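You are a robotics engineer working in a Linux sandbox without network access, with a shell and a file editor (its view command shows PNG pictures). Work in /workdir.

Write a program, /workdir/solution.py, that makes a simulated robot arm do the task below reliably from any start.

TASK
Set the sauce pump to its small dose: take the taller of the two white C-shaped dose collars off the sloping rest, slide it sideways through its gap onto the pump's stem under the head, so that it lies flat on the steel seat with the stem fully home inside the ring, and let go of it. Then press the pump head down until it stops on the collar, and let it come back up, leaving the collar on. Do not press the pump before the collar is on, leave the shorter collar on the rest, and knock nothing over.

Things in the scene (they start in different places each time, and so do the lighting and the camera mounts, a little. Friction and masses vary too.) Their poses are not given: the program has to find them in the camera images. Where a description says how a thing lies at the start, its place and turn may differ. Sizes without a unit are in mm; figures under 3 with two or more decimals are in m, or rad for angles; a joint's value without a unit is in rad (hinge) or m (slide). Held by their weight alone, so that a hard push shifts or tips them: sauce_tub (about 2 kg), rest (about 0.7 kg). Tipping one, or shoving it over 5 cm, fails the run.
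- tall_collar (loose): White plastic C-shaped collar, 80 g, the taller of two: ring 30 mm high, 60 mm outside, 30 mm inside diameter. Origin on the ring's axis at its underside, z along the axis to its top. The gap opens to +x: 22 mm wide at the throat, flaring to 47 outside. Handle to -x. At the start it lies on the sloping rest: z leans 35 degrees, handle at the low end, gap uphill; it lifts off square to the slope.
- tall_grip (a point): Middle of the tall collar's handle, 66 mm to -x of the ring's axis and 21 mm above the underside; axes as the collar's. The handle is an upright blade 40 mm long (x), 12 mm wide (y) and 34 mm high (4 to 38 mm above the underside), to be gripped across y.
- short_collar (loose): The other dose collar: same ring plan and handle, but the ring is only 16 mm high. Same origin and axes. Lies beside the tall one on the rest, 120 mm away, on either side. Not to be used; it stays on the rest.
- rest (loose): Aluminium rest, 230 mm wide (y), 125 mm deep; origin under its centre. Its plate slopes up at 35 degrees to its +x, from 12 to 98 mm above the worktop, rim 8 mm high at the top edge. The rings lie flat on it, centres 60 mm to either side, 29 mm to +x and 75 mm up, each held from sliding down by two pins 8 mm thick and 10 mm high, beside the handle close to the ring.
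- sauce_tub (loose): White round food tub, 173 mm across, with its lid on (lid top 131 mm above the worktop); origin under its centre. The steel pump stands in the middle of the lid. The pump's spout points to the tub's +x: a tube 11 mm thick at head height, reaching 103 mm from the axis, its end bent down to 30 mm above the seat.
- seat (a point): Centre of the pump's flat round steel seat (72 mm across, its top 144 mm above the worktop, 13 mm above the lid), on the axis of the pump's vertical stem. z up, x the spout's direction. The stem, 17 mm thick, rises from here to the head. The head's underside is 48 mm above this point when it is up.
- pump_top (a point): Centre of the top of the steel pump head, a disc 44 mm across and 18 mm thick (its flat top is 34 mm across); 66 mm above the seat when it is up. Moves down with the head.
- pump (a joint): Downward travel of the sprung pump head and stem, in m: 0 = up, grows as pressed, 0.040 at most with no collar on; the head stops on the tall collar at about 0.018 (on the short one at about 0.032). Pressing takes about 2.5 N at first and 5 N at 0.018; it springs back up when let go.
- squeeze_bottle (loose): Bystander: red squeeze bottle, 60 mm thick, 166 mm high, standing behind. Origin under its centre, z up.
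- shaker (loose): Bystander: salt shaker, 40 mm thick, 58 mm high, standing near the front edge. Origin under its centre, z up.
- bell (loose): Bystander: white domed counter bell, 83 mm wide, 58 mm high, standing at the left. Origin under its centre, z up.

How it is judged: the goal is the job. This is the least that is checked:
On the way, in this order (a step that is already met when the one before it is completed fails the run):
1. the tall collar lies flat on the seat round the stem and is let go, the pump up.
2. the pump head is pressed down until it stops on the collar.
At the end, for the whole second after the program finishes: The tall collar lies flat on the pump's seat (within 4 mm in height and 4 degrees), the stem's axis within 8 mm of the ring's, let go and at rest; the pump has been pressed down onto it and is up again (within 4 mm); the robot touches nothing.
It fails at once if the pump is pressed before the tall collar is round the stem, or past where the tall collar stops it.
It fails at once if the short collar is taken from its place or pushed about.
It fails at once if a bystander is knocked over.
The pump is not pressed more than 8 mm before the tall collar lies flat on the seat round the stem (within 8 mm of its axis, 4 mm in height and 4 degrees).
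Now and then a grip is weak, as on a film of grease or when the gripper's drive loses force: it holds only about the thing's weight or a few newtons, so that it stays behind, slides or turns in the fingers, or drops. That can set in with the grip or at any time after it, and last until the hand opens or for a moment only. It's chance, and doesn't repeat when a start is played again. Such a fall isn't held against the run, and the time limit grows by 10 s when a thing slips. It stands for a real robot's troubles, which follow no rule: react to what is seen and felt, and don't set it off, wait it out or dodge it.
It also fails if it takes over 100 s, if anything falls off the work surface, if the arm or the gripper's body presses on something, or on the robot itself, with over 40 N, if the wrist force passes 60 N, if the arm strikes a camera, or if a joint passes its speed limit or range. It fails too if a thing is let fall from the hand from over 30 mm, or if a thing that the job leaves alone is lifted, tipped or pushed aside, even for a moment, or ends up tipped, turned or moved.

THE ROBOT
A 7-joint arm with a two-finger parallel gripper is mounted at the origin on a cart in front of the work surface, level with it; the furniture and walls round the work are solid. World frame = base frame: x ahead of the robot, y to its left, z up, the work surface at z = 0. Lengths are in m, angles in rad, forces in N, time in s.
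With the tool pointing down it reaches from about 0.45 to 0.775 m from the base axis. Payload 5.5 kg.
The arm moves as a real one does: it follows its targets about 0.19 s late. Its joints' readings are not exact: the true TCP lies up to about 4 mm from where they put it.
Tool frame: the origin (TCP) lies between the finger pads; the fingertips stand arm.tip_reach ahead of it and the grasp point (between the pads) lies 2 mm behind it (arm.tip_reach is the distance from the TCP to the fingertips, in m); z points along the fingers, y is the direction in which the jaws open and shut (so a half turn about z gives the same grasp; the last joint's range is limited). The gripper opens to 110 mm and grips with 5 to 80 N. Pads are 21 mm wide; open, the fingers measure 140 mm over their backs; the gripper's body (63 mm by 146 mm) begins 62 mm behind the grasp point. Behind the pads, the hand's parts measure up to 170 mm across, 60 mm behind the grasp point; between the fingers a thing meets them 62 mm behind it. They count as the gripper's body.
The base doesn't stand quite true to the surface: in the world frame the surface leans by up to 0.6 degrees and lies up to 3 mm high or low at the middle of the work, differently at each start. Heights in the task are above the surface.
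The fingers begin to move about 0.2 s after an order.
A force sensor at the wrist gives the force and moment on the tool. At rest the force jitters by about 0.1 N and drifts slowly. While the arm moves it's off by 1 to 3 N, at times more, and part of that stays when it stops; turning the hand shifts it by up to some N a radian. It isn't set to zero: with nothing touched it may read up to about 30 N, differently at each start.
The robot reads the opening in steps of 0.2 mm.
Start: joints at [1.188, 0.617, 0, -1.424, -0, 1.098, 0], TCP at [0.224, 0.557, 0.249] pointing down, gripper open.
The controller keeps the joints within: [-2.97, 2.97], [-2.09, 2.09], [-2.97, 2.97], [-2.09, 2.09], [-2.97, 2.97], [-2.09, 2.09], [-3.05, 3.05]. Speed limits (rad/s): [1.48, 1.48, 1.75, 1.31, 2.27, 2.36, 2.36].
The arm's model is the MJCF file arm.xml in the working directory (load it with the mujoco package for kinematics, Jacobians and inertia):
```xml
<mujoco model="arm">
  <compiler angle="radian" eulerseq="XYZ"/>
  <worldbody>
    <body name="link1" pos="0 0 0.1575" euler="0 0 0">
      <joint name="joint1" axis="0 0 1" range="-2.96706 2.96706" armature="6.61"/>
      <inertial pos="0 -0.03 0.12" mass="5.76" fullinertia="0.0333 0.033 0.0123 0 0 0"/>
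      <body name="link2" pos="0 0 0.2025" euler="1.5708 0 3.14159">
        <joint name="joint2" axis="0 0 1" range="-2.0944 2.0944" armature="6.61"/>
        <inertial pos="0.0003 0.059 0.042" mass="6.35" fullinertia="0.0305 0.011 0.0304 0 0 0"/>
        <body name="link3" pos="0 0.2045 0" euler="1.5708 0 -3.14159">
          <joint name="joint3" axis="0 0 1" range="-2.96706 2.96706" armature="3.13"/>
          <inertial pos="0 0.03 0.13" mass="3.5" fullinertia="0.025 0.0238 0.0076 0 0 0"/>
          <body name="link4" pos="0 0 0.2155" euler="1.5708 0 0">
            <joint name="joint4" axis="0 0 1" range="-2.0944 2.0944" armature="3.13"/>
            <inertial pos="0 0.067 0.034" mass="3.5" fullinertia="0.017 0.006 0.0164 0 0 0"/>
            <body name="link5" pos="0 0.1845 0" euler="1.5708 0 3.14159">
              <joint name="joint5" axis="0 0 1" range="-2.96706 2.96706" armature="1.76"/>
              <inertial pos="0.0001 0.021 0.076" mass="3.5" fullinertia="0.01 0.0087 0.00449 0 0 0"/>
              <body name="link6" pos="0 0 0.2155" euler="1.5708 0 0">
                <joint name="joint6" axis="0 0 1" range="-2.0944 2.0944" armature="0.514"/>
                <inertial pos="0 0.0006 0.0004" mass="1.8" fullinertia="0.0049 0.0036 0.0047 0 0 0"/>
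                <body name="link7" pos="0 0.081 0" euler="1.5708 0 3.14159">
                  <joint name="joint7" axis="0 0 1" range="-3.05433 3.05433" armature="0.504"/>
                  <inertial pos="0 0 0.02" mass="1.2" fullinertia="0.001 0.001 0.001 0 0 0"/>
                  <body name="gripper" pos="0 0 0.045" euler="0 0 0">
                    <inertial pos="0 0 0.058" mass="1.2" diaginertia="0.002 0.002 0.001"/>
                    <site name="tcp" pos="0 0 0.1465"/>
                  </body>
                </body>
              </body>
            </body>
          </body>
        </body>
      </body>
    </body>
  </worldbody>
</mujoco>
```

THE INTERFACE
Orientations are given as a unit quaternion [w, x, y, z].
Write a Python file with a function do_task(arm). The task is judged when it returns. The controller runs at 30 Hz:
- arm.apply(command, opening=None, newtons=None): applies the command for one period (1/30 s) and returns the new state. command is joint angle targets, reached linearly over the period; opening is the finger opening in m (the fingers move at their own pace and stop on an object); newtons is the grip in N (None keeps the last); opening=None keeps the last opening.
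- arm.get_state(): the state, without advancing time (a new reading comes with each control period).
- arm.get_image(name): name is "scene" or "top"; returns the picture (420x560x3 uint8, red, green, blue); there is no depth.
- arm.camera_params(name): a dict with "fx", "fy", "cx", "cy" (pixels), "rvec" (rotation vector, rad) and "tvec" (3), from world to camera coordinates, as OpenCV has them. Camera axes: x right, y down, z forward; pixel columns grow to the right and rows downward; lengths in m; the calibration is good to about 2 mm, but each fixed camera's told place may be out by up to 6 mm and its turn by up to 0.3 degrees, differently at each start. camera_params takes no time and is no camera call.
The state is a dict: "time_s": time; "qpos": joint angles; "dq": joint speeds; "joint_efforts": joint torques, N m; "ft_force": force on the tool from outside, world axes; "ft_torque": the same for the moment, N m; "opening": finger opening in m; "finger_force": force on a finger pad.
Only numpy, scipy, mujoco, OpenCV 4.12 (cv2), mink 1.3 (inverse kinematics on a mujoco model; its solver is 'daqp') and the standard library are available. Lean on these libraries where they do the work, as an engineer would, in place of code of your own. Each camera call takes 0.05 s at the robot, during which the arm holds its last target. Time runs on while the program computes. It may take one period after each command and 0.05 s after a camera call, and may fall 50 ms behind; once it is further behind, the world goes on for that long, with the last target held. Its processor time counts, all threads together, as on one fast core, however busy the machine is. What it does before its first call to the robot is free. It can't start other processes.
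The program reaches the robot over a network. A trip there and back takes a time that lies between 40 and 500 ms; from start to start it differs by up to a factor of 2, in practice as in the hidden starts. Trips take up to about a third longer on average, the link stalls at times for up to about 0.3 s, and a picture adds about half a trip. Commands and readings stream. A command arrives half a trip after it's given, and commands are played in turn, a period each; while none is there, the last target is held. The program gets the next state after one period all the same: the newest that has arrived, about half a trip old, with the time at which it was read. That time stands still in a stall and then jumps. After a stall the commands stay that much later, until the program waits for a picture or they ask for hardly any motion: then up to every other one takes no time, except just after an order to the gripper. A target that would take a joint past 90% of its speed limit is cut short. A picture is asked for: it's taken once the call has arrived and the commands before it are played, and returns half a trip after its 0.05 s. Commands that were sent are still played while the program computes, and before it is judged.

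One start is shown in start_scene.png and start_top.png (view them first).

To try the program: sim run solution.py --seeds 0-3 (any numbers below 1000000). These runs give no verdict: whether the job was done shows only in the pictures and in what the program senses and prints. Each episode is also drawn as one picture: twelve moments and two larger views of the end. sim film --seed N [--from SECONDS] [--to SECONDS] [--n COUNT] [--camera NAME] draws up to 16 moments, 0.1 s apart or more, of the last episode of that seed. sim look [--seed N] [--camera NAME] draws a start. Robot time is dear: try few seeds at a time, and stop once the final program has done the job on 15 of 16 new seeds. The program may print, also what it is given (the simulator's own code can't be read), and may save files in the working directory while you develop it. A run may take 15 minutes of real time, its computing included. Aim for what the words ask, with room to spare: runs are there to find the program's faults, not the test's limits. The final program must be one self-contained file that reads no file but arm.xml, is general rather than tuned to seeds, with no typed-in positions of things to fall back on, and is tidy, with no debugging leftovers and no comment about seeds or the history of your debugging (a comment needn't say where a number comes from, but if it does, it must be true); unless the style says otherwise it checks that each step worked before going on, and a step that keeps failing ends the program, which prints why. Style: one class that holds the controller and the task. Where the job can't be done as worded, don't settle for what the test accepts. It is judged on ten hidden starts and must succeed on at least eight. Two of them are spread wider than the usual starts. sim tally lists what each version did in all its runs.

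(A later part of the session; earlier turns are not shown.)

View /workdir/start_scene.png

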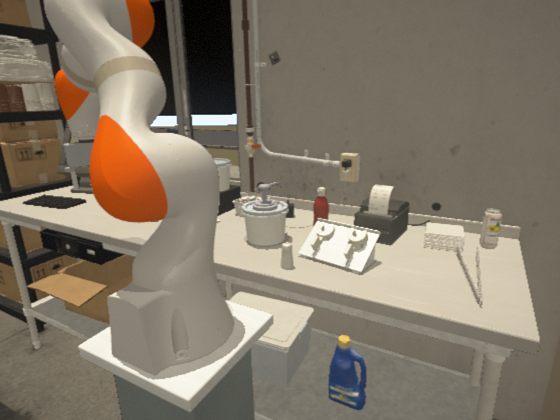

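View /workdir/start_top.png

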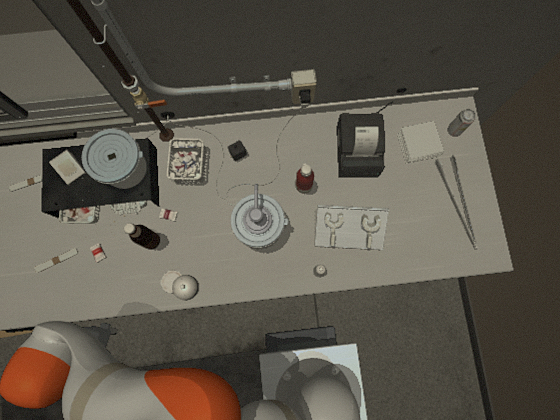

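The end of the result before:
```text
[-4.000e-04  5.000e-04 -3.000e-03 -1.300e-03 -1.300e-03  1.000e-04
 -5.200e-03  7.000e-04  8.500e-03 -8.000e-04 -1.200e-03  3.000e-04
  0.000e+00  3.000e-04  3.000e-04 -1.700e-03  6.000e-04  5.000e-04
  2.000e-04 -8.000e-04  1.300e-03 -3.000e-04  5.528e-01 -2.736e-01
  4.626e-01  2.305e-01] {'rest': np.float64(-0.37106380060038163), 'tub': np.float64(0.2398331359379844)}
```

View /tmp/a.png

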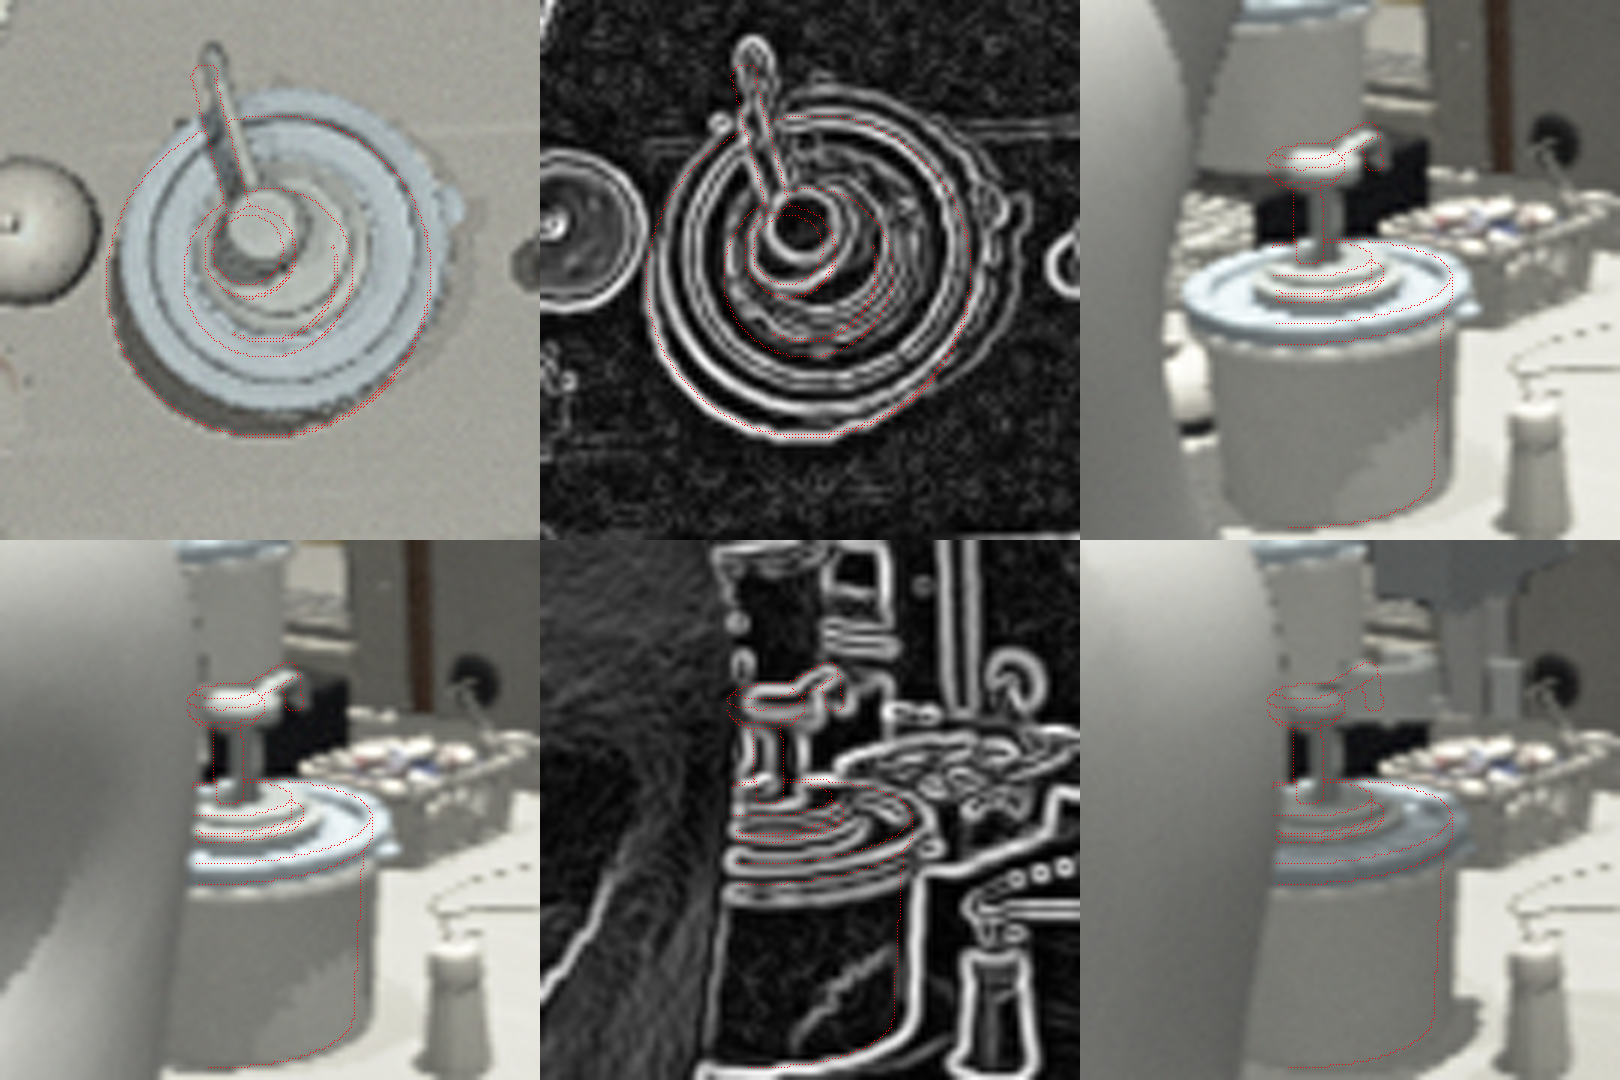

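```bash
cd /workdir && ls dev data | head -150; cat dev/cap.py 2>/dev/null; cat > dev/t21.py <<'E'
from off import *
import solution as S
from solution import *
def starts():
    seen=set()
    for f in sorted(glob.glob('data/cap_*'))+sorted(glob.glob('data/run_*')):
        D=pickle.load(open(f,'rb'))
        if 'pics' in D:
            if len(D['pics'])<2 or 'top_p' not in D: continue
            D=dict(D,top=[D['pics'][0][1]],scene=[D['pics'][1][1]])
        k=round(D['top_p']['tvec'][0],6)
        if k in seen: continue
        seen.add(k);yield f,D
if __name__=='__main__':
  for f,D in starts():
    t=S.PumpTask(Fake(D));t.survey();top,scene=t.first['top'],t.first['scene']
    T0=t.standing('tub');fits=[]
    for dx,dy in itertools.product((-.012,-.006,0,.006,.012),repeat=2):
        T,sc=t.settle([top],['tub'],t.put_tub,shifted(T0,(dx,dy,0)))
        if all(np.linalg.norm((T-g[1])[:3,3])>.004 for g in fits):
            e=t.edges('scene',['tub']);fits.append((sc,T,t.match(scene,e,np.eye(4)),t.slide(scene,e,1)[1]))
    fits.sort(key=lambda g:-g[0])
    print(f,[(round(g[0],2),round(g[3],2),*((g[1]-T0)[:2,3]*1000).round().tolist()) for g in fits[:3]],np.round([np.abs(t.project(s.camera,S.transform(s.frame(),s.anchor))-s.pixel).max() for s in t.sightings],1))
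E
python dev/t21.py
```

```text
data:
cap_1799216677.568_263274.pkl
cap_1799216678.336_211041.pkl
cap_1799216678.653_682716.pkl
cap_1799216679.456_872161.pkl
cap_1799216705.471_571069.pkl
cap_1799216705.971_226824.pkl
cap_1799216706.896_362708.pkl
cap_1799216706.926_84217.pkl
cap_1799216720.441_544029.pkl
cap_1799216720.757_337880.pkl
cap_1799216720.868_442338.pkl
cap_1799216720.979_836361.pkl
cap_1799216733.842_586255.pkl
cap_1799216735.900_739813.pkl
cap_1799216736.348_230208.pkl
cap_1799216737.305_467803.pkl
cap_1799216750.080_360529.pkl
cap_1799216750.437_435019.pkl
cap_1799216750.549_379999.pkl
cap_1799216753.731_431478.pkl
hand_1799217062.8.pkl
run_01599.pkl
run_03514.pkl
run_06838.pkl
run_09902.pkl
run_11404.pkl
run_11584.pkl
run_12487.pkl
run_14832.pkl
run_16083.pkl
run_17720.pkl
run_19552.pkl
run_24364.pkl
run_30823.pkl
run_31516.pkl
run_32120.pkl
run_33805.pkl
run_34038.pkl
run_34506.pkl
run_36836.pkl
run_36932.pkl
run_42283.pkl
run_52373.pkl
run_63513.pkl
run_73407.pkl
run_84043.pkl
run_92972.pkl
run_99442.pkl
v0.pkl

dev:
avg.py
capture.py
ed.py
geo.py
hand.py
hv.py
hv2.py
inject.py
inject2.py
inject3.py
iv.py
logv.py
lv.py
mont.py
off.py
p1.py
p2.py
plan.py
plan2.py
probe.py
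push.py
pv.py
side.py
t10.py
t20.py
t3.py
t4.py
t5.py
t6.py
t7.py
t8.py
t9.py
try.py
try2.py
v0.py
wrap.py
data/cap_1799216677.568_263274.pkl [(np.float64(0.88), np.float64(0.6), -0.0, 0.0), (np.float64(0.4), np.float64(0.58), -4.0, -12.0), (np.float64(0.34), np.float64(0.31), 11.0, -14.0)] [0.  0.2 0.  0.4]
data/cap_1799216678.336_211041.pkl [(np.float64(0.89), np.float64(0.9), 0.0, -0.0), (np.float64(0.49), np.float64(0.88), -19.0, 7.0), (np.float64(0.48), np.float64(0.89), -11.0, 6.0)] [0.  0.1 0.  0. ]
data/cap_1799216678.653_682716.pkl [(np.float64(0.9), np.float64(0.75), -0.0, -0.0), (np.float64(0.47), np.float64(0.74), -5.0, -10.0), (np.float64(0.42), np.float64(0.75), -15.0, -10.0)] [0.1 0.2 0.1 0.6]
data/cap_1799216679.456_872161.pkl [(np.float64(0.89), np.float64(0.71), -0.0, -0.0), (np.float64(0.75), np.float64(0.78), -14.0, -5.0), (np.float64(0.62), np.float64(0.75), -8.0, -10.0)] [0.1 0.1 0.  0.1]
data/cap_1799216705.471_571069.pkl [(np.float64(0.93), np.float64(0.97), -0.0, -0.0), (np.float64(0.48), np.float64(0.91), 6.0, 9.0), (np.float64(0.48), np.float64(1.02), -4.0, 9.0)] [0.  0.1 0.  0.2]
data/cap_1799216705.971_226824.pkl [(np.float64(0.93), np.float64(0.75), 0.0, 0.0), (np.float64(0.47), np.float64(0.72), -7.0, -10.0), (np.float64(0.3), np.float64(0.75), 14.0, 8.0)] [0.1 0.1 0.  0.3]
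data/cap_1799216706.896_362708.pkl [(np.float64(1.02), np.float64(0.81), 0.0, 0.0), (np.float64(0.54), np.float64(0.71), 3.0, -12.0), (np.float64(0.54), np.float64(0.74), -3.0, -12.0)] [0.  0.1 0.  0.1]
data/cap_1799216706.926_84217.pkl [(np.float64(0.91), np.float64(0.8), -0.0, -0.0), (np.float64(0.63), np.float64(0.78), -14.0, -2.0), (np.float64(0.6), np.float64(0.81), -13.0, 2.0)] [0.1 0.2 0.  0.4]
data/cap_1799216720.441_544029.pkl [(np.float64(0.77), np.float64(0.7), -0.0, -0.0), (np.float64(0.49), np.float64(0.73), -9.0, -8.0), (np.float64(0.43), np.float64(0.7), 0.0, 10.0)] [0.  0.  0.  0.3]
data/cap_1799216720.757_337880.pkl [(np.float64(1.01), np.float64(0.68), 0.0, -0.0), (np.float64(0.54), np.float64(0.68), -1.0, -9.0), (np.float64(0.53), np.float64(0.69), 6.0, -10.0)] [0.  0.  0.  0.1]
data/cap_1799216720.868_442338.pkl [(np.float64(0.87), np.float64(0.75), -0.0, -0.0), (np.float64(0.4), np.float64(0.72), -12.0, -8.0), (np.float64(0.38), np.float64(0.74), 8.0, -1.0)] [0.  0.  0.  0.2]
data/cap_1799216720.979_836361.pkl [(np.float64(1.16), np.float64(0.94), 0.0, 0.0), (np.float64(0.39), np.float64(0.88), 9.0, 14.0), (np.float64(0.35), np.float64(0.92), -14.0, 10.0)] [0.1 0.1 0.1 0.5]
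data/cap_1799216733.842_586255.pkl [(np.float64(0.9), np.float64(0.69), -0.0, 0.0), (np.float64(0.6), np.float64(0.68), -5.0, -10.0), (np.float64(0.6), np.float64(0.6), 2.0, -11.0)] [0.  0.1 0.  0.2]
data/cap_1799216735.900_739813.pkl [(np.float64(0.91), np.float64(0.77), 0.0, 0.0), (np.float64(0.64), np.float64(0.81), -13.0, -1.0), (np.float64(0.53), np.float64(0.81), -9.0, -9.0)] [0.  0.  0.  0.1]
data/cap_1799216736.348_230208.pkl [(np.float64(0.91), np.float64(0.57), -0.0, 0.0), (np.float64(0.51), np.float64(0.58), 9.0, 4.0), (np.float64(0.49), np.float64(0.62), -11.0, 2.0)] [0.  0.1 0.  0.2]
data/cap_1799216737.305_467803.pkl [(np.float64(0.88), np.float64(0.83), 0.0, -0.0), (np.float64(0.68), np.float64(0.95), -16.0, 9.0), (np.float64(0.58), np.float64(0.92), -11.0, 6.0)] [0.  0.1 0.  0.3]
data/cap_1799216750.080_360529.pkl [(np.float64(1.01), np.float64(0.84), -0.0, 1.0), (np.float64(0.55), np.float64(0.84), -4.0, -11.0), (np.float64(0.5), np.float64(0.81), -15.0, -14.0)] [0.1 0.1 0.  0.1]
data/cap_1799216750.437_435019.pkl [(np.float64(0.94), np.float64(0.61), 0.0, 0.0), (np.float64(0.46), np.float64(0.63), -5.0, -10.0), (np.float64(0.42), np.float64(0.61), 14.0, -8.0)] [0.  0.  0.  0.1]
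data/cap_1799216750.549_379999.pkl [(np.float64(0.83), np.float64(0.84), -0.0, -0.0), (np.float64(0.68), np.float64(0.85), -5.0, -13.0), (np.float64(0.4), np.float64(0.87), -11.0, 5.0)] [0.1 0.1 0.  0.2]
data/cap_1799216753.731_431478.pkl [(np.float64(0.78), np.float64(0.74), -0.0, -0.0), (np.float64(0.59), np.float64(0.77), -10.0, 1.0), (np.float64(0.57), np.float64(0.75), -10.0, 6.0)] [0.1 0.2 0.  0.3]
data/run_01599.pkl [(np.float64(0.96), np.float64(0.69), 0.0, 0.0), (np.float64(0.52), np.float64(0.71), -9.0, -8.0), (np.float64(0.48), np.float64(0.69), 13.0, 2.0)] [0.1 0.1 0.  0.2]
data/run_03514.pkl [(np.float64(1.02), np.float64(0.76), 0.0, -1.0), (np.float64(0.58), np.float64(0.77), 7.0, 5.0), (np.float64(0.44), np.float64(0.74), 9.0, 13.0)] [0.1 0.1 0.1 0.3]
data/run_11584.pkl [(np.float64(1.03), np.float64(0.43), -0.0, -0.0), (np.float64(0.45), np.float64(0.44), -6.0, -8.0), (np.float64(0.43), np.float64(0.43), -3.0, -13.0)] [0.1 0.1 0.  0.2]
data/run_14832.pkl [(np.float64(0.96), np.float64(0.88), -0.0, -0.0), (np.float64(0.56), np.float64(0.85), -24.0, 9.0), (np.float64(0.53), np.float64(0.9), -11.0, -8.0)] [0.  0.  0.  0.1]
data/run_16083.pkl [(np.float64(0.91), np.float64(0.53), -0.0, 0.0), (np.float64(0.48), np.float64(0.5), -1.0, 11.0), (np.float64(0.43), np.float64(0.49), -6.0, -11.0)] [0.  0.  0.  0.3]
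data/run_19552.pkl [(np.float64(0.9), np.float64(0.84), -0.0, -0.0), (np.float64(0.5), np.float64(0.84), -1.0, -9.0), (np.float64(0.5), np.float64(0.86), -7.0, -10.0)] [0.  0.1 0.  0.1]
data/run_24364.pkl [(np.float64(0.97), np.float64(0.79), 0.0, -0.0), (np.float64(0.54), np.float64(0.81), 11.0, -0.0), (np.float64(0.46), np.float64(0.79), 6.0, -9.0)] [0.  0.1 0.  0.1]
data/run_30823.pkl [(np.float64(0.77), np.float64(0.8), -0.0, -0.0), (np.float64(0.46), np.float64(0.87), -13.0, 1.0), (np.float64(0.45), np.float64(0.89), -15.0, -3.0)] [0.  0.  0.  0.2]
data/run_31516.pkl [(np.float64(0.67), np.float64(0.69), 0.0, 0.0), (np.float64(0.56), np.float64(0.69), -3.0, -4.0), (np.float64(0.43), np.float64(0.62), 1.0, 10.0)] [0.1 0.1 0.  0.2]
data/run_32120.pkl [(np.float64(0.96), np.float64(0.67), -0.0, 1.0), (np.float64(0.54), np.float64(0.7), -7.0, -10.0), (np.float64(0.54), np.float64(0.66), 1.0, -12.0)] [0.  0.1 0.  0.3]
data/run_33805.pkl [(np.float64(0.77), np.float64(0.7), -0.0, -0.0), (np.float64(0.46), np.float64(0.69), 12.0, -2.0), (np.float64(0.45), np.float64(0.7), 8.0, 4.0)] [0.  0.  0.  0.1]
data/run_34038.pkl [(np.float64(0.93), np.float64(0.82), 0.0, -0.0), (np.float64(0.54), np.float64(0.86), 1.0, -13.0), (np.float64(0.49), np.float64(0.91), -4.0, -11.0)] [0.1 0.1 0.  0.2]
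Traceback (most recent call last):
  File "/workdir/dev/t21.py", line 21, in <module>
    e=t.edges('scene',['tub']);fits.append((sc,T,t.match(scene,e,np.eye(4)),t.slide(scene,e,1)[1]))
                                                 ~~~~~~~^^^^^^^^^^^^^^^^^^^
  File "/workdir/solution.py", line 393, in match
    seen = cv2.remap(view.field, pixels[None].astype(np.float32), None, cv2.INTER_LINEAR)
cv2.error: OpenCV(4.12.0) /io/opencv/modules/imgproc/src/imgwarp.cpp:1703: error: (-215:Assertion failed) !_map1.empty() in function 'remap'
```

```bash
cd /workdir && cat dev/capture.py; cat > dev/t22.py <<'E'
from t21 import *
prof=[];R=np.arange(20,96,1.)
for f,D in starts():
    t=S.PumpTask(Fake(D));t.survey();top=t.first['top'];T0=t.standing('tub')
    if '52373' in f:
        for dx,dy in ((0,0),(.012,-.007)):
            T,sc=t.settle([top],['tub'],t.put_tub,shifted(T0,(dx,dy,0)));print(sc,(T-T0)[:2,3],heading(T[:3,0]))
        continue
    a=np.linspace(0,2*np.pi,90);row=[]
    for r in R:
        P=np.c_[r*np.cos(a),r*np.sin(a),0*a+131]/1000
        d=-np.c_[np.cos(2*a),np.sin(2*a)]
        W=transform(t.on_table(t.xy['tub']),P);c=t.project('top',transform(T0,.131*Z));uv=t.project('top',W);h=2*heading((uv-c).T)
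        row.append(t.match(top,SimpleNamespace(points=W,weights=np.c_[np.cos(h),np.sin(h)]/90),np.eye(4)))
    prof.append(row)
print(len(prof))
for r,m,s in zip(R,np.mean(prof,0),np.std(prof,0)): print(r,round(m,2),round(s,2))
E
python dev/t22.py
```

```text
import numpy as np, pickle, os, time
def do_task(arm):
    s=arm.get_state()
    d={'state':s}
    for n in ('scene','top'):
        d[n]=[arm.get_image(n) for _ in range(2)]; d[n+'_p']=arm.camera_params(n)
    key=abs(hash(str(d['top_p'])))%10**6
    pickle.dump(d,open(f'data/cap_{time.time():.3f}_{key}.pkl','wb'))
0.7156146764755249 [ 0.0011085 -0.0008402] 0.259795089758058
0.8716229200363159 [ 0.01415459 -0.00763011] 0.249389866601153
37
20.0 0.1 0.19
21.0 0.12 0.22
22.0 0.14 0.24
23.0 0.15 0.25
24.0 0.17 0.24
25.0 0.18 0.21
26.0 0.2 0.18
27.0 0.22 0.16
28.0 0.26 0.14
29.0 0.32 0.13
30.0 0.42 0.14
31.0 0.53 0.14
32.0 0.61 0.16
33.0 0.63 0.19
34.0 0.55 0.16
35.0 0.47 0.12
36.0 0.49 0.13
37.0 0.55 0.13
38.0 0.53 0.11
39.0 0.41 0.09
40.0 0.25 0.07
41.0 0.23 0.1
42.0 0.36 0.11
43.0 0.48 0.12
44.0 0.5 0.11
45.0 0.42 0.13
46.0 0.34 0.17
47.0 0.39 0.2
48.0 0.52 0.19
49.0 0.58 0.17
50.0 0.57 0.15
51.0 0.51 0.14
52.0 0.44 0.12
53.0 0.37 0.1
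54.0 0.3 0.09
55.0 0.23 0.07
56.0 0.14 0.06
57.0 0.07 0.07
58.0 0.02 0.07
59.0 0.0 0.08
60.0 0.01 0.09
61.0 0.07 0.1
62.0 0.22 0.11
63.0 0.45 0.1
64.0 0.76 0.09
65.0 1.03 0.13
66.0 1.15 0.18
67.0 1.05 0.16
68.0 0.81 0.12
69.0 0.67 0.14
70.0 0.74 0.11
71.0 0.9 0.12
72.0 1.0 0.14
73.0 0.9 0.12
74.0 0.67 0.1
75.0 0.41 0.09
76.0 0.23 0.08
77.0 0.14 0.07
78.0 0.11 0.05
79.0 0.17 0.06
80.0 0.37 0.08
81.0 0.67 0.1
82.0 0.97 0.11
83.0 1.16 0.13
84.0 1.16 0.16
85.0 0.97 0.2
86.0 0.68 0.19
87.0 0.42 0.12
88.0 0.27 0.06
89.0 0.2 0.08
90.0 0.18 0.1
91.0 0.16 0.09
92.0 0.13 0.07
93.0 0.11 0.08
94.0 0.11 0.08
95.0 0.13 0.08
```

```bash
cd /workdir && cp solution.py dev/prev.py && cat dev/ed.py && cat > /tmp/e.py <<'E'
import sys;sys.path.insert(0,'dev')
from ed import Ed
with Ed() as rep:
    rep('''    rod(tub, "tub", 43.5, (0, 0, 130)''','''    rod(tub, "tub", 72, (0, 0, 130), (0, 0, 131.1), shade=0.9)
    rod(tub, "tub", 66, (0, 0, 130), (0, 0, 131.2))
    rod(tub, "tub", 43.5, (0, 0, 130)''')
    a=open('solution.py').read()
    old=a[a.index('    def find_tub(self'):a.index('    def find_rest(')]
    rep(old,'''    def find_tub(self, top):
        """Find the tub and its spout. Its rim also fits its shadow, so nearby places are compared."""
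        mask = self.within_reach(top, 0.13)
        T = self.search(top, ["tub"], self.put_tub, [pose(MIDDLE)], mask)[0][1]
        nearby = [pose((x, y, 0)) for x, y in itertools.product(np.linspace(-0.02, 0.02, 21), repeat=2)]
        for _ in range(2):
            T = self.aim_spout(top, T)
            self.put_tub(T)
            edges = self.edges("top", ["tub"])
            T = max(nearby, key=lambda shift: self.match(top, edges, shift)) @ T
        T, score = self.settle([top], ["tub"], self.put_tub, T)
        if score < MATCH:
            raise RuntimeError("the tub is not to be seen")
        self.xy["tub"][:], self.yaw["tub"] = T[:2, 3], heading(T[:3, 0])

    def aim_spout(self, top, tub):
        """The tub's frame, turned so that the spout's flanks lie on edges of the picture."""
        flanks = np.array([(r, y, 0.201) for r in np.linspace(0.028, 0.09, 20) for y in (-0.005, 0.005)])

        def spout_match(T):
            ends = self.project("top", transform(T, flanks[[0, -2]]))
            doubled = 2 * heading(ends[1] - ends[0]) + np.pi
            weights = np.array([np.cos(doubled), np.sin(doubled)]) / len(flanks)
            return self.match(top, SimpleNamespace(points=flanks, weights=weights), T)

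        return max((tub @ pose(rotvec=yaw * Z) for yaw in np.radians(np.arange(0, 360, 2))),
                   key=spout_match)

''')
E
python /tmp/e.py; sim run dev/capture.py --seeds 200-229 | tail -3
```

```bash
cd /workdir && cat > dev/t23.py <<'E'
from t21 import *
import prev
np.set_printoptions(suppress=True,linewidth=220,legacy='1.25')
for f,D in starts():
    o=prev.PumpTask(Fake(D));o.survey()
    t=S.PumpTask(Fake(D));t0=time.process_time();t.survey();dt=time.process_time()-t0;top,scene=t.first['top'],t.first['scene']
    T0=t.standing('tub');t.put_tub(T0);e=t.edges('top',['tub'])
    g=[(t.match(top,e,pose((x,y,0))),np.hypot(x,y)) for x in np.arange(-.03,.03,.0015) for y in np.arange(-.03,.03,.0015)]
    res=lambda t:np.round([np.abs(t.project(s.camera,S.transform(s.frame(),s.anchor))-s.pixel).max() for s in t.sightings],1)
    print(f[-12:],'best %.2f second %.2f'%(t.match(top,e,np.eye(4)),max(s for s,d in g if d>.006)),'shift',((t.estimate-o.estimate)[22:]*1000).round(1),'tbl',((t.estimate-o.estimate)[19]*1000).round(1),'yaw %.0f %.0f'%(np.degrees(t.yaw['tub']),np.degrees(t.yaw['tub']-o.yaw['tub'])),res(t),res(o),'%.2f'%dt)
E
python dev/t23.py
```

```text
class Ed:
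    def __enter__(s): s.s=open('solution.py').read();return s.rep
    def rep(s,a,b):
        assert s.s.count(a)==1,(s.s.count(a),a); s.s=s.s.replace(a,b)
    def __exit__(s,t,*a):
        if t is None: open('solution.py','w').write(s.s)
seed 229: ran (4.83 s)
  peaks (forces smoothed over 0.04 s; joint_speed as a share of its limit): {'wrist_N': 0.06, 'joint_speed': 0.0}
30 run
```

```text
8_263274.pkl best 0.96 second 0.62 shift [ 0.1  0.1 -0.7  0.1] tbl 0.0 yaw -25 0 [0.  0.2 0.  0.4] [0.  0.2 0.  0.4] 2.87
6_211041.pkl best 1.02 second 0.60 shift [ 0.2  0.2 -0.5  0. ] tbl 0.0 yaw 25 0 [0. 0. 0. 0.] [0.  0.1 0.  0. ] 2.78
3_682716.pkl best 0.94 second 0.60 shift [ 0.  -0.  -1.2  0.3] tbl -0.0 yaw -29 1 [0.1 0.2 0.1 0.5] [0.1 0.2 0.1 0.6] 2.42
6_872161.pkl best 0.98 second 0.68 shift [-0.2 -0.3 -0.8 -0.8] tbl -0.0 yaw 3 -1 [0. 0. 0. 0.] [0.1 0.1 0.  0.1] 2.73
1_571069.pkl best 1.11 second 0.65 shift [ 0.   0.  -0.3 -0.3] tbl 0.0 yaw -31 -1 [0.  0.1 0.  0.3] [0.  0.1 0.  0.2] 2.68
1_226824.pkl best 0.98 second 0.60 shift [-0.3 -0.2 -1.1 -1.3] tbl -0.0 yaw -4 0 [0.1 0.1 0.  0.3] [0.1 0.1 0.  0.3] 2.40
6_362708.pkl best 1.15 second 0.62 shift [ 0.2  0.1 -0.1 -0.2] tbl 0.0 yaw 24 0 [0.  0.  0.  0.1] [0.  0.1 0.  0.1] 2.48
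26_84217.pkl best 1.04 second 0.66 shift [ 0.8 -0.  -0.3 -1.3] tbl -0.4 yaw -16 -0 [0.  0.  0.  0.1] [0.1 0.2 0.  0.4] 2.79
1_544029.pkl best 0.90 second 0.61 shift [ 0.   0.2 -1.7 -0.6] tbl 0.0 yaw -22 4 [0.  0.1 0.  0.4] [0.  0.  0.  0.3] 2.92
7_337880.pkl best 1.08 second 0.65 shift [ 0.1  0.1 -0.8 -0.3] tbl 0.0 yaw 14 -5 [0.  0.  0.  0.1] [0.  0.  0.  0.1] 2.77
8_442338.pkl best 0.92 second 0.57 shift [-0.4 -0.2 -1.7 -0.5] tbl -0.0 yaw -28 1 [0.  0.  0.  0.2] [0.  0.  0.  0.2] 2.66
9_836361.pkl best 1.19 second 0.69 shift [ 0.   0.1 -0.7 -0.2] tbl 0.0 yaw 26 0 [0.1 0.1 0.1 0.4] [0.1 0.1 0.1 0.5] 2.82
2_586255.pkl best 0.99 second 0.60 shift [-0.3 -0.2 -1.1 -0.5] tbl -0.0 yaw -2 1 [0.  0.1 0.  0.2] [0.  0.1 0.  0.2] 2.74
0_739813.pkl best 0.99 second 0.63 shift [ 0.2  0.1 -0.3 -0.5] tbl 0.0 yaw -16 1 [0.  0.  0.  0.1] [0.  0.  0.  0.1] 2.50
8_230208.pkl best 1.03 second 0.69 shift [ 0.   0.1 -0.   0.2] tbl 0.0 yaw 26 -0 [0.  0.1 0.  0.2] [0.  0.1 0.  0.2] 2.63
5_467803.pkl best 1.09 second 0.64 shift [-0.2 -0.2 -1.1 -0.6] tbl 0.0 yaw -23 2 [0.  0.1 0.  0.3] [0.  0.1 0.  0.3] 2.95
0_360529.pkl best 1.10 second 0.64 shift [ 0.1  0.3 -1.2  0. ] tbl 0.0 yaw -6 -0 [0.1 0.1 0.  0.2] [0.1 0.1 0.  0.1] 3.91
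7_435019.pkl best 1.04 second 0.63 shift [ 0.2  0.2 -0.5  0.1] tbl 0.0 yaw -6 1 [0.  0.  0.  0.1] [0.  0.  0.  0.1] 3.13
9_379999.pkl best 0.96 second 0.62 shift [ 0.   0.2 -1.2 -0.4] tbl 0.1 yaw -24 0 [0.1 0.1 0.  0.2] [0.1 0.1 0.  0.2] 3.82
1_431478.pkl best 0.96 second 0.61 shift [-0.1 -0.  -1.4 -0.3] tbl -0.0 yaw -24 1 [0.1 0.2 0.  0.3] [0.1 0.2 0.  0.3] 3.16
8_937781.pkl best 0.96 second 0.59 shift [-0.1 -0.1 -0.9 -0.6] tbl -0.0 yaw -25 1 [0.  0.1 0.  0.3] [0.  0.1 0.  0.3] 2.86
8_727743.pkl best 0.97 second 0.60 shift [-0.3 -0.4 -1.5 -1.4] tbl -0.0 yaw -16 2 [0.  0.1 0.  0. ] [0.1 0.1 0.  0.1] 2.93
5_378964.pkl best 1.02 second 0.63 shift [-0.3 -0.1 -0.9 -0.4] tbl 0.0 yaw 10 1 [0.1 0.1 0.  0.2] [0.1 0.1 0.  0.2] 2.74
0_126342.pkl best 0.88 second 0.60 shift [ 0.1  0.1 -0.6 -0. ] tbl 0.0 yaw -14 -0 [0.  0.1 0.  0.1] [0.  0.1 0.  0.1] 3.54
8_459798.pkl best 0.78 second 0.58 shift [ 0.1 -0.   0.6 -0.7] tbl -0.0 yaw -18 1 [0.  0.  0.  0.1] [0.  0.  0.  0.1] 2.64
7_155081.pkl best 0.84 second 0.51 shift [ 0.   0.2 -1.1 -0.6] tbl 0.1 yaw -17 -1 [0.  0.1 0.  0.4] [0.  0.1 0.  0.2] 2.24
3_523120.pkl best 0.87 second 0.53 shift [0.1 0.1 0.1 0. ] tbl 0.0 yaw 28 -0 [0.1 0.1 0.  0.2] [0.1 0.1 0.  0.2] 2.51
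3_410428.pkl best 0.91 second 0.56 shift [-0.1  0.  -0.9 -0.2] tbl 0.1 yaw 2 -4 [0.  0.  0.  0.1] [0.  0.  0.  0.1] 3.51
4_439102.pkl best 1.00 second 0.58 shift [ 0.1  0.1 -0.4  0.2] tbl 0.0 yaw -37 -11 [0.2 0.3 0.1 1. ] [0.2 0.3 0.1 0.9] 3.39
8_790665.pkl best 1.12 second 0.64 shift [ 0.4  0.3 -0.2  0.4] tbl 0.0 yaw 12 0 [0.  0.1 0.  0.3] [0.1 0.1 0.  0.3] 3.78
7_319188.pkl best 0.98 second 0.61 shift [-0.3 -0.3 -1.2 -0.9] tbl 0.0 yaw 9 0 [0.1 0.1 0.  0. ] [0.1 0.1 0.  0. ] 3.46
5_267757.pkl best 0.72 second 0.53 shift [0.7 0.6 0.7 2.4] tbl 0.0 yaw 9 -1 [0.  0.  0.  0.1] [0.1 0.1 0.  0.2] 3.44
3_697330.pkl best 0.90 second 0.58 shift [ 0.1  0.1 -0.3  0. ] tbl 0.0 yaw 17 1 [0.  0.  0.  0.1] [0.  0.  0.  0.1] 3.18
0_222580.pkl best 1.09 second 0.65 shift [-0.1 -0.1 -0.5 -0.4] tbl -0.0 yaw 23 0 [0.1 0.2 0.1 0.5] [0.1 0.2 0.1 0.5] 2.86
2_480912.pkl best 1.05 second 0.60 shift [ 0.1 -0.  -0.9 -0.2] tbl -0.0 yaw -3 1 [0.  0.1 0.  0.2] [0.  0.1 0.  0.2] 3.11
0_689388.pkl best 0.98 second 0.63 shift [-0.   0.1 -0.7  0. ] tbl 0.1 yaw 18 0 [0. 0. 0. 0.] [0.  0.1 0.  0.1] 3.21
20_10173.pkl best 1.06 second 0.67 shift [ 0.4  0.3 -0.8 -0.4] tbl 0.0 yaw -11 0 [0.  0.  0.  0.1] [0.  0.  0.  0.1] 3.54
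1_850940.pkl best 1.01 second 0.65 shift [ 0.2  0.2 -1.  -0.2] tbl 0.0 yaw 0 -0 [0.  0.  0.  0.1] [0.1 0.1 0.  0.2] 2.64
963_3146.pkl best 0.95 second 0.62 shift [-0.3 -0.2 -1.3 -0.6] tbl -0.0 yaw 10 4 [0.1 0.1 0.  0.2] [0.1 0.1 0.  0.1] 3.12
1_145036.pkl best 1.11 second 0.60 shift [0.1 0.1 0.2 0. ] tbl 0.0 yaw 26 -0 [0.1 0.1 0.  0.1] [0.1 0.1 0.  0.1] 3.83
08_15575.pkl best 1.06 second 0.64 shift [-0.2  0.1 -1.  -0.4] tbl 0.1 yaw 21 -0 [0.1 0.2 0.  0.5] [0.1 0.1 0.  0.3] 3.46
8_157679.pkl best 0.96 second 0.59 shift [-0.1 -0.1 -0.4 -0.4] tbl 0.0 yaw 12 -0 [0.  0.1 0.  0.1] [0.  0.1 0.  0.1] 3.13
9_328148.pkl best 1.05 second 0.61 shift [ 0.   0.1 -0.7 -0.1] tbl 0.0 yaw 23 1 [0.  0.  0.  0.2] [0.  0.  0.  0.1] 2.78
1_541004.pkl best 0.82 second 0.56 shift [ 0.2  0.2 -0.2 -0.3] tbl 0.0 yaw -19 1 [0.  0.1 0.  0.2] [0.  0.1 0.  0.2] 3.62
96_50569.pkl best 1.09 second 0.60 shift [-0.   0.  -1.3 -0.7] tbl -0.0 yaw -21 1 [0.  0.  0.  0.1] [0.  0.  0.  0.1] 2.51
7_651230.pkl best 0.95 second 0.62 shift [-0.1 -0.1 -1.2 -0.8] tbl -0.0 yaw -17 -1 [0.1 0.1 0.  0.1] [0.  0.  0.  0.1] 2.85
3_732534.pkl best 0.97 second 0.62 shift [-0.3 -0.2 -0.7 -0.8] tbl -0.0 yaw 20 3 [0.  0.  0.  0.3] [0.  0.  0.  0.3] 2.97
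2_200411.pkl best 0.95 second 0.55 shift [-0.3 -0.3 -0.4 -1. ] tbl -0.0 yaw -6 -1 [0.  0.  0.  0.2] [0.1 0.1 0.  0.2] 2.67
32_47870.pkl best 1.00 second 0.61 shift [ 0.5  0.3 -0.3 -0.5] tbl -0.0 yaw -10 4 [0.  0.  0.  0.1] [0. 0. 0. 0.] 2.64
2_699364.pkl best 0.88 second 0.57 shift [-0.2 -0.  -1.1 -1. ] tbl 0.0 yaw -10 1 [0.  0.  0.  0.2] [0.  0.  0.  0.2] 2.80
un_01599.pkl best 1.00 second 0.61 shift [ 0.2  0.1 -0.6 -0.2] tbl 0.0 yaw 11 0 [0.  0.  0.  0.2] [0.1 0.1 0.  0.2] 2.87
un_03514.pkl best 1.05 second 0.65 shift [-0.2 -0.1 -0.4 -0.5] tbl -0.0 yaw -4 1 [0.1 0.1 0.1 0.3] [0.1 0.1 0.1 0.3] 3.01
un_11584.pkl best 1.14 second 0.63 shift [-0.2 -0.1 -1.  -0.5] tbl 0.0 yaw 6 0 [0.  0.1 0.  0.1] [0.1 0.1 0.  0.2] 2.44
un_14832.pkl best 1.07 second 0.62 shift [ 0.   0.  -1.2 -0.9] tbl 0.0 yaw 8 2 [0.  0.1 0.  0.1] [0.  0.  0.  0.1] 2.40
un_16083.pkl best 0.96 second 0.61 shift [ 0.1  0.2 -0.8 -1.2] tbl 0.1 yaw -14 1 [0.1 0.1 0.  0.3] [0.  0.  0.  0.3] 2.62
un_19552.pkl best 1.00 second 0.58 shift [ 0.2  0.2 -0.4  0.1] tbl 0.0 yaw 0 0 [0.  0.1 0.  0.1] [0.  0.1 0.  0.1] 3.46
un_24364.pkl best 1.00 second 0.62 shift [-0.4 -0.3 -1.2 -0.7] tbl -0.0 yaw -26 -3 [0.  0.1 0.  0.1] [0.  0.1 0.  0.1] 2.39
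un_30823.pkl best 1.02 second 0.62 shift [-0.3 -0.2 -0.4 -0.6] tbl 0.0 yaw -12 0 [0.  0.  0.  0.1] [0.  0.  0.  0.2] 2.20
un_31516.pkl best 0.76 second 0.52 shift [-0.1 -0.1 -0.1 -0.3] tbl -0.0 yaw 1 0 [0.1 0.1 0.  0.2] [0.1 0.1 0.  0.2] 2.21
un_32120.pkl best 1.01 second 0.64 shift [ 0.   0.  -0.2  0.2] tbl 0.0 yaw -8 5 [0.  0.1 0.  0.3] [0.  0.1 0.  0.3] 2.08
un_33805.pkl best 0.77 second 0.58 shift [-0.5 -0.5 -1.6 -1.2] tbl -0.0 yaw -24 2 [0.  0.  0.  0.1] [0.  0.  0.  0.1] 2.17
un_34038.pkl best 1.10 second 0.60 shift [-0.1 -0.2 -0.2 -0.6] tbl -0.1 yaw 2 1 [0.  0.1 0.  0.2] [0.1 0.1 0.  0.2] 2.79
un_42283.pkl best 1.00 second 0.69 shift [ 0.  -0.  -0.4 -1.6] tbl 0.0 yaw -26 -3 [0.  0.1 0. ] [0.  0.1 0. ] 2.19
un_52373.pkl best 1.04 second 0.69 shift [ -6.7  -5.1   5.3 -11.4] tbl -0.5 yaw 15 1 [0.  0.1 0.  0.2] [0.3 0.3 0.1 1.5] 2.10
un_63513.pkl best 1.07 second 0.60 shift [-0.  -0.  -0.4  0.1] tbl 0.0 yaw 24 1 [0.  0.  0.  0.1] [0.  0.  0.  0.1] 2.19
un_73407.pkl best 0.86 second 0.54 shift [0.2 0.2 0.1 0.2] tbl 0.0 yaw 7 -1 [0.1 0.1 0.  0.3] [0.  0.1 0.  0.3] 2.17
un_92972.pkl best 1.01 second 0.65 shift [-0.1 -0.1 -0.9 -0.9] tbl 0.0 yaw 11 0 [0.1 0.  0.  0.2] [0.1 0.1 0.  0.3] 2.15
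un_99442.pkl best 0.98 second 0.64 shift [ 0.2  0.1 -1.1 -0.7] tbl 0.0 yaw -4 0 [0.1 0.1 0.  0.3] [0.1 0.1 0.  0.3] 2.26
```

```bash
cd /workdir && cp dev/prev.py solution.py && cat > /tmp/e.py <<'E'
import sys;sys.path.insert(0,'dev')
from ed import Ed
with Ed() as rep:
    a=open('solution.py').read()
    old=a[a.index('    def find_tub(self'):a.index('    def find_rest(')]
    rep(old,'''    def find_tub(self, top):
        mask = self.within_reach(top, 0.13)
        T = self.search(top, ["tub"], self.put_tub, [pose(MIDDLE)], mask)[0][1]
        T = self.settle([top], ["tub"], self.put_tub, self.centre_lid(top, T))[0]
        T, score = self.settle([top], ["tub"], self.put_tub, self.aim_spout(top, T))
        if score < MATCH:
            raise RuntimeError("the tub is not to be seen")
        self.xy["tub"][:], self.yaw["tub"] = T[:2, 3], heading(T[:3, 0])

    def centre_lid(self, top, tub):
        """Move the tub to where the lid's grooves fit too: the rim alone also fits its shadow."""
        circle = np.array([(np.cos(a), np.sin(a), 0) for a in np.radians(np.arange(0, 360, 3))])
        points = transform(tub, np.concatenate([r * circle for r in (0.066, 0.072)]) + 0.128 * Z)
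        pixels = self.project("top", points)
        doubled = 2 * heading((pixels - pixels.mean(0)).T)
        grooves = self.weighed(points, np.c_[np.cos(doubled), np.sin(doubled)])
        self.put_tub(tub)
        edges = self.edges("top", ["tub"])
        shifts = [pose((x, y, 0)) for x, y in itertools.product(np.linspace(-0.024, 0.024, 25), repeat=2)]
        return max(shifts, key=lambda S: self.match(top, edges, S) + self.match(top, grooves, S) / 2) @ tub

    def aim_spout(self, top, tub):
        """Turn the tub so that the spout's flanks lie on edges of the picture."""
        flanks = np.array([(r, y, 0.201) for r in np.linspace(0.028, 0.09, 20) for y in (-0.005, 0.005)])

        def spout_match(T):
            ends = self.project("top", transform(T, flanks[[0, -2]]))
            doubled = 2 * heading(ends[1] - ends[0]) + np.pi
            weights = np.array([np.cos(doubled), np.sin(doubled)]) / len(flanks)
            return self.match(top, SimpleNamespace(points=flanks, weights=weights), T)

        return max((tub @ pose(rotvec=yaw * Z) for yaw in np.radians(np.arange(0, 360, 2))),
                   key=spout_match)

''')
E
python /tmp/e.py; cat > dev/t23.py <<'E'
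from t21 import *
import prev
np.set_printoptions(suppress=True,linewidth=220,legacy='1.25')
M=[]
for f,D in starts():
    o=prev.PumpTask(Fake(D));o.survey()
    t=S.PumpTask(Fake(D));rec=[];m=t.match;cl=t.centre_lid
    def c(top,T):
        t.match=lambda v,e,S_:(rec.append((m(v,e,S_),*S_[:2,3])),rec[-1][0])[1];r=cl(top,T);t.match=m;return r
    t.centre_lid=c;t.survey();r=np.array(rec);sc=r[::2,0]+r[1::2,0]/2;xy=r[::2,1:];b=sc.argmax();sec=sc[np.linalg.norm(xy-xy[b],axis=1)>.006].max()
    res=lambda t:np.round([np.abs(t.project(s.camera,S.transform(s.frame(),s.anchor))-s.pixel).max() for s in t.sightings],1)
    sh=((t.estimate-o.estimate)[22:]*1000).round(1);dy=np.degrees(t.yaw['tub']-o.yaw['tub']);M.append(sc[b]-sec)
    if abs(sh).max()>.4 or abs(dy)>2 or M[-1]<.35 or res(t).max()>.55 or len(t.sightings)<4: print(f[-12:],'best %.2f second %.2f'%(sc[b],sec),'shift',sh,'yaw %.0f %.0f'%(np.degrees(t.yaw['tub']),dy),res(t),res(o),t.xy)
print(len(M),np.min(M),np.median(M))
E
python dev/t23.py
```

```text
1_226824.pkl best 1.44 second 0.90 shift [-0.1 -0.2 -0.1 -0.5] yaw -5 -0 [0.1 0.1 0.  0.2] [0.1 0.1 0.  0.3] {'rest': array([ 0.59176143, -0.18329572]), 'tub': array([0.51837865, 0.26951459])}
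6_362708.pkl best 1.52 second 0.88 shift [0.3 0.2 0.9 0.6] yaw 23 -1 [0.  0.  0.  0.1] [0.  0.1 0.  0.1] {'rest': array([ 0.55187046, -0.3244211 ]), 'tub': array([0.47092514, 0.2385917 ])}
0_739813.pkl best 1.36 second 0.87 shift [0.3 0.2 0.6 1. ] yaw -18 -1 [0.  0.1 0.  0.2] [0.  0.  0.  0.1] {'rest': array([ 0.48822588, -0.32905233]), 'tub': array([0.55307351, 0.2603633 ])}
1_431478.pkl best 1.25 second 0.80 shift [-0.4 -0.3 -0.6  0. ] yaw -25 0 [0.1 0.2 0.  0.3] [0.1 0.2 0.  0.3] {'rest': array([ 0.54608519, -0.09424552]), 'tub': array([0.53997814, 0.1585431 ])}
8_459798.pkl best 1.02 second 0.75 shift [0.1 0.  0.4 0.2] yaw -19 0 [0.  0.  0.  0.1] [0.  0.  0.  0.1] {'rest': array([ 0.50250998, -0.08344846]), 'tub': array([0.48344948, 0.23738132])}
4_439102.pkl best 1.35 second 0.76 shift [-0.  -0.  -0.1 -0. ] yaw -26 -0 [0.2 0.3 0.1 0.9] [0.2 0.3 0.1 0.9] {'rest': array([ 0.4206413 , -0.13035959]), 'tub': array([0.44926976, 0.13787516])}
8_790665.pkl best 1.59 second 0.93 shift [0.3 0.2 0.4 0.5] yaw 12 0 [0.1 0.  0.  0.3] [0.1 0.1 0.  0.3] {'rest': array([ 0.59212716, -0.26164576]), 'tub': array([0.52210897, 0.1041887 ])}
7_319188.pkl best 1.41 second 0.89 shift [ 0.1  0.3 -0.   0.8] yaw 8 -1 [0.1 0.1 0.  0.1] [0.1 0.1 0.  0. ] {'rest': array([ 0.47400953, -0.25291981]), 'tub': array([0.58230704, 0.21092393])}
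5_267757.pkl best 1.02 second 0.77 shift [-0.1 -0.1 -0.1  0. ] yaw 10 -0 [0.1 0.1 0.  0.3] [0.1 0.1 0.  0.2] {'rest': array([ 0.53401957, -0.12153027]), 'tub': array([0.53220325, 0.17087167])}
3_697330.pkl best 1.26 second 0.83 shift [0.3 0.2 0.5 0.3] yaw 16 0 [0.  0.  0.  0.1] [0.  0.  0.  0.1] {'rest': array([ 0.56468379, -0.32639398]), 'tub': array([0.52855205, 0.18476835])}
20_10173.pkl best 1.53 second 0.93 shift [ 0.2  0.1 -0.5 -0.2] yaw -7 4 [0.  0.  0.  0.1] [0.  0.  0.  0.1] {'rest': array([ 0.5596006 , -0.24732247]), 'tub': array([0.52497079, 0.187724  ])}
963_3146.pkl best 1.34 second 0.87 shift [-0.6 -0.4 -0.6 -0.5] yaw 6 -0 [0.  0.1 0.  0.1] [0.1 0.1 0.  0.1] {'rest': array([ 0.60035126, -0.28529854]), 'tub': array([0.55551927, 0.04070078])}
8_157679.pkl best 1.33 second 0.82 shift [-0.7 -0.5 -0.6 -0.3] yaw 11 -1 [0.  0.1 0.  0.1] [0.  0.1 0.  0.1] {'rest': array([ 0.57292875, -0.27865819]), 'tub': array([0.50713809, 0.23108611])}
1_541004.pkl best 1.15 second 0.82 shift [-0.1 -0.1 -0.2 -0.7] yaw -19 0 [0.  0.1 0.  0.2] [0.  0.1 0.  0.2] {'rest': array([ 0.4853219 , -0.11852835]), 'tub': array([0.52871469, 0.22059609])}
32_47870.pkl best 1.41 second 0.86 shift [0.7 0.5 0.2 0.4] yaw -11 3 [0.  0.  0.  0.1] [0. 0. 0. 0.] {'rest': array([ 0.55282762, -0.33603808]), 'tub': array([0.58033064, 0.18517298])}
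un_03514.pkl best 1.57 second 0.95 shift [-0.5 -0.4 -0.1 -1.1] yaw -4 0 [0.1 0.1 0.1 0.4] [0.1 0.1 0.1 0.3] {'rest': array([ 0.53989625, -0.37457137]), 'tub': array([0.60370396, 0.13980277])}
un_14832.pkl best 1.45 second 0.85 shift [ 0.1  0.1 -0.6 -0.1] yaw 6 0 [0.1 0.1 0.  0.1] [0.  0.  0.  0.1] {'rest': array([ 0.55734809, -0.22708775]), 'tub': array([0.52470613, 0.15145876])}
un_16083.pkl best 1.38 second 0.85 shift [-0.5 -0.4 -1.  -0.9] yaw -14 1 [0.  0.  0.  0.2] [0.  0.  0.  0.3] {'rest': array([ 0.52762589, -0.22129382]), 'tub': array([0.53843383, 0.28140958])}
un_24364.pkl best 1.38 second 0.86 shift [-0.2 -0.  -0.5 -0. ] yaw -27 -4 [0.  0.1 0.  0.1] [0.  0.1 0.  0.1] {'rest': array([ 0.52760254, -0.19986947]), 'tub': array([0.5804438 , 0.21088068])}
un_31516.pkl best 1.09 second 0.75 shift [0.1 0.1 0.1 0.1] yaw 1 -0 [0.1 0.1 0.  0.2] [0.1 0.1 0.  0.2] {'rest': array([ 0.50475566, -0.25716765]), 'tub': array([0.49928638, 0.07346782])}
un_32120.pkl best 1.43 second 0.92 shift [-0.2 -0.2  0.3  0. ] yaw -8 5 [0.  0.1 0.  0.3] [0.  0.1 0.  0.3] {'rest': array([ 0.51349071, -0.08145439]), 'tub': array([0.55893147, 0.29502229])}
un_33805.pkl best 1.03 second 0.79 shift [ 0.   0.   0.1 -0. ] yaw -25 -0 [0.  0.  0.  0.1] [0.  0.  0.  0.1] {'rest': array([ 0.61196901, -0.0830925 ]), 'tub': array([0.58434995, 0.20862037])}
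un_42283.pkl best 1.35 second 0.88 shift [-0.   0.  -0.3 -0.2] yaw -23 -0 [0.  0.1 0. ] [0.  0.1 0. ] {'rest': array([ 0.60821255, -0.12901392]), 'tub': array([0.47482973, 0.372082  ])}
un_52373.pkl best 1.46 second 0.92 shift [-6.2 -4.7  6.4 -9.7] yaw 15 1 [0.  0.1 0.  0.2] [0.3 0.3 0.1 1.5] {'rest': array([ 0.54900203, -0.26851728]), 'tub': array([0.47266836, 0.22804876])}
un_63513.pkl best 1.47 second 0.86 shift [0.2 0.1 0.1 0.6] yaw 24 0 [0.  0.  0.  0.1] [0.  0.  0.  0.1] {'rest': array([ 0.50938995, -0.36636145]), 'tub': array([0.46791623, 0.19011016])}
68 0.24172001222801787 0.5234710456283422
```

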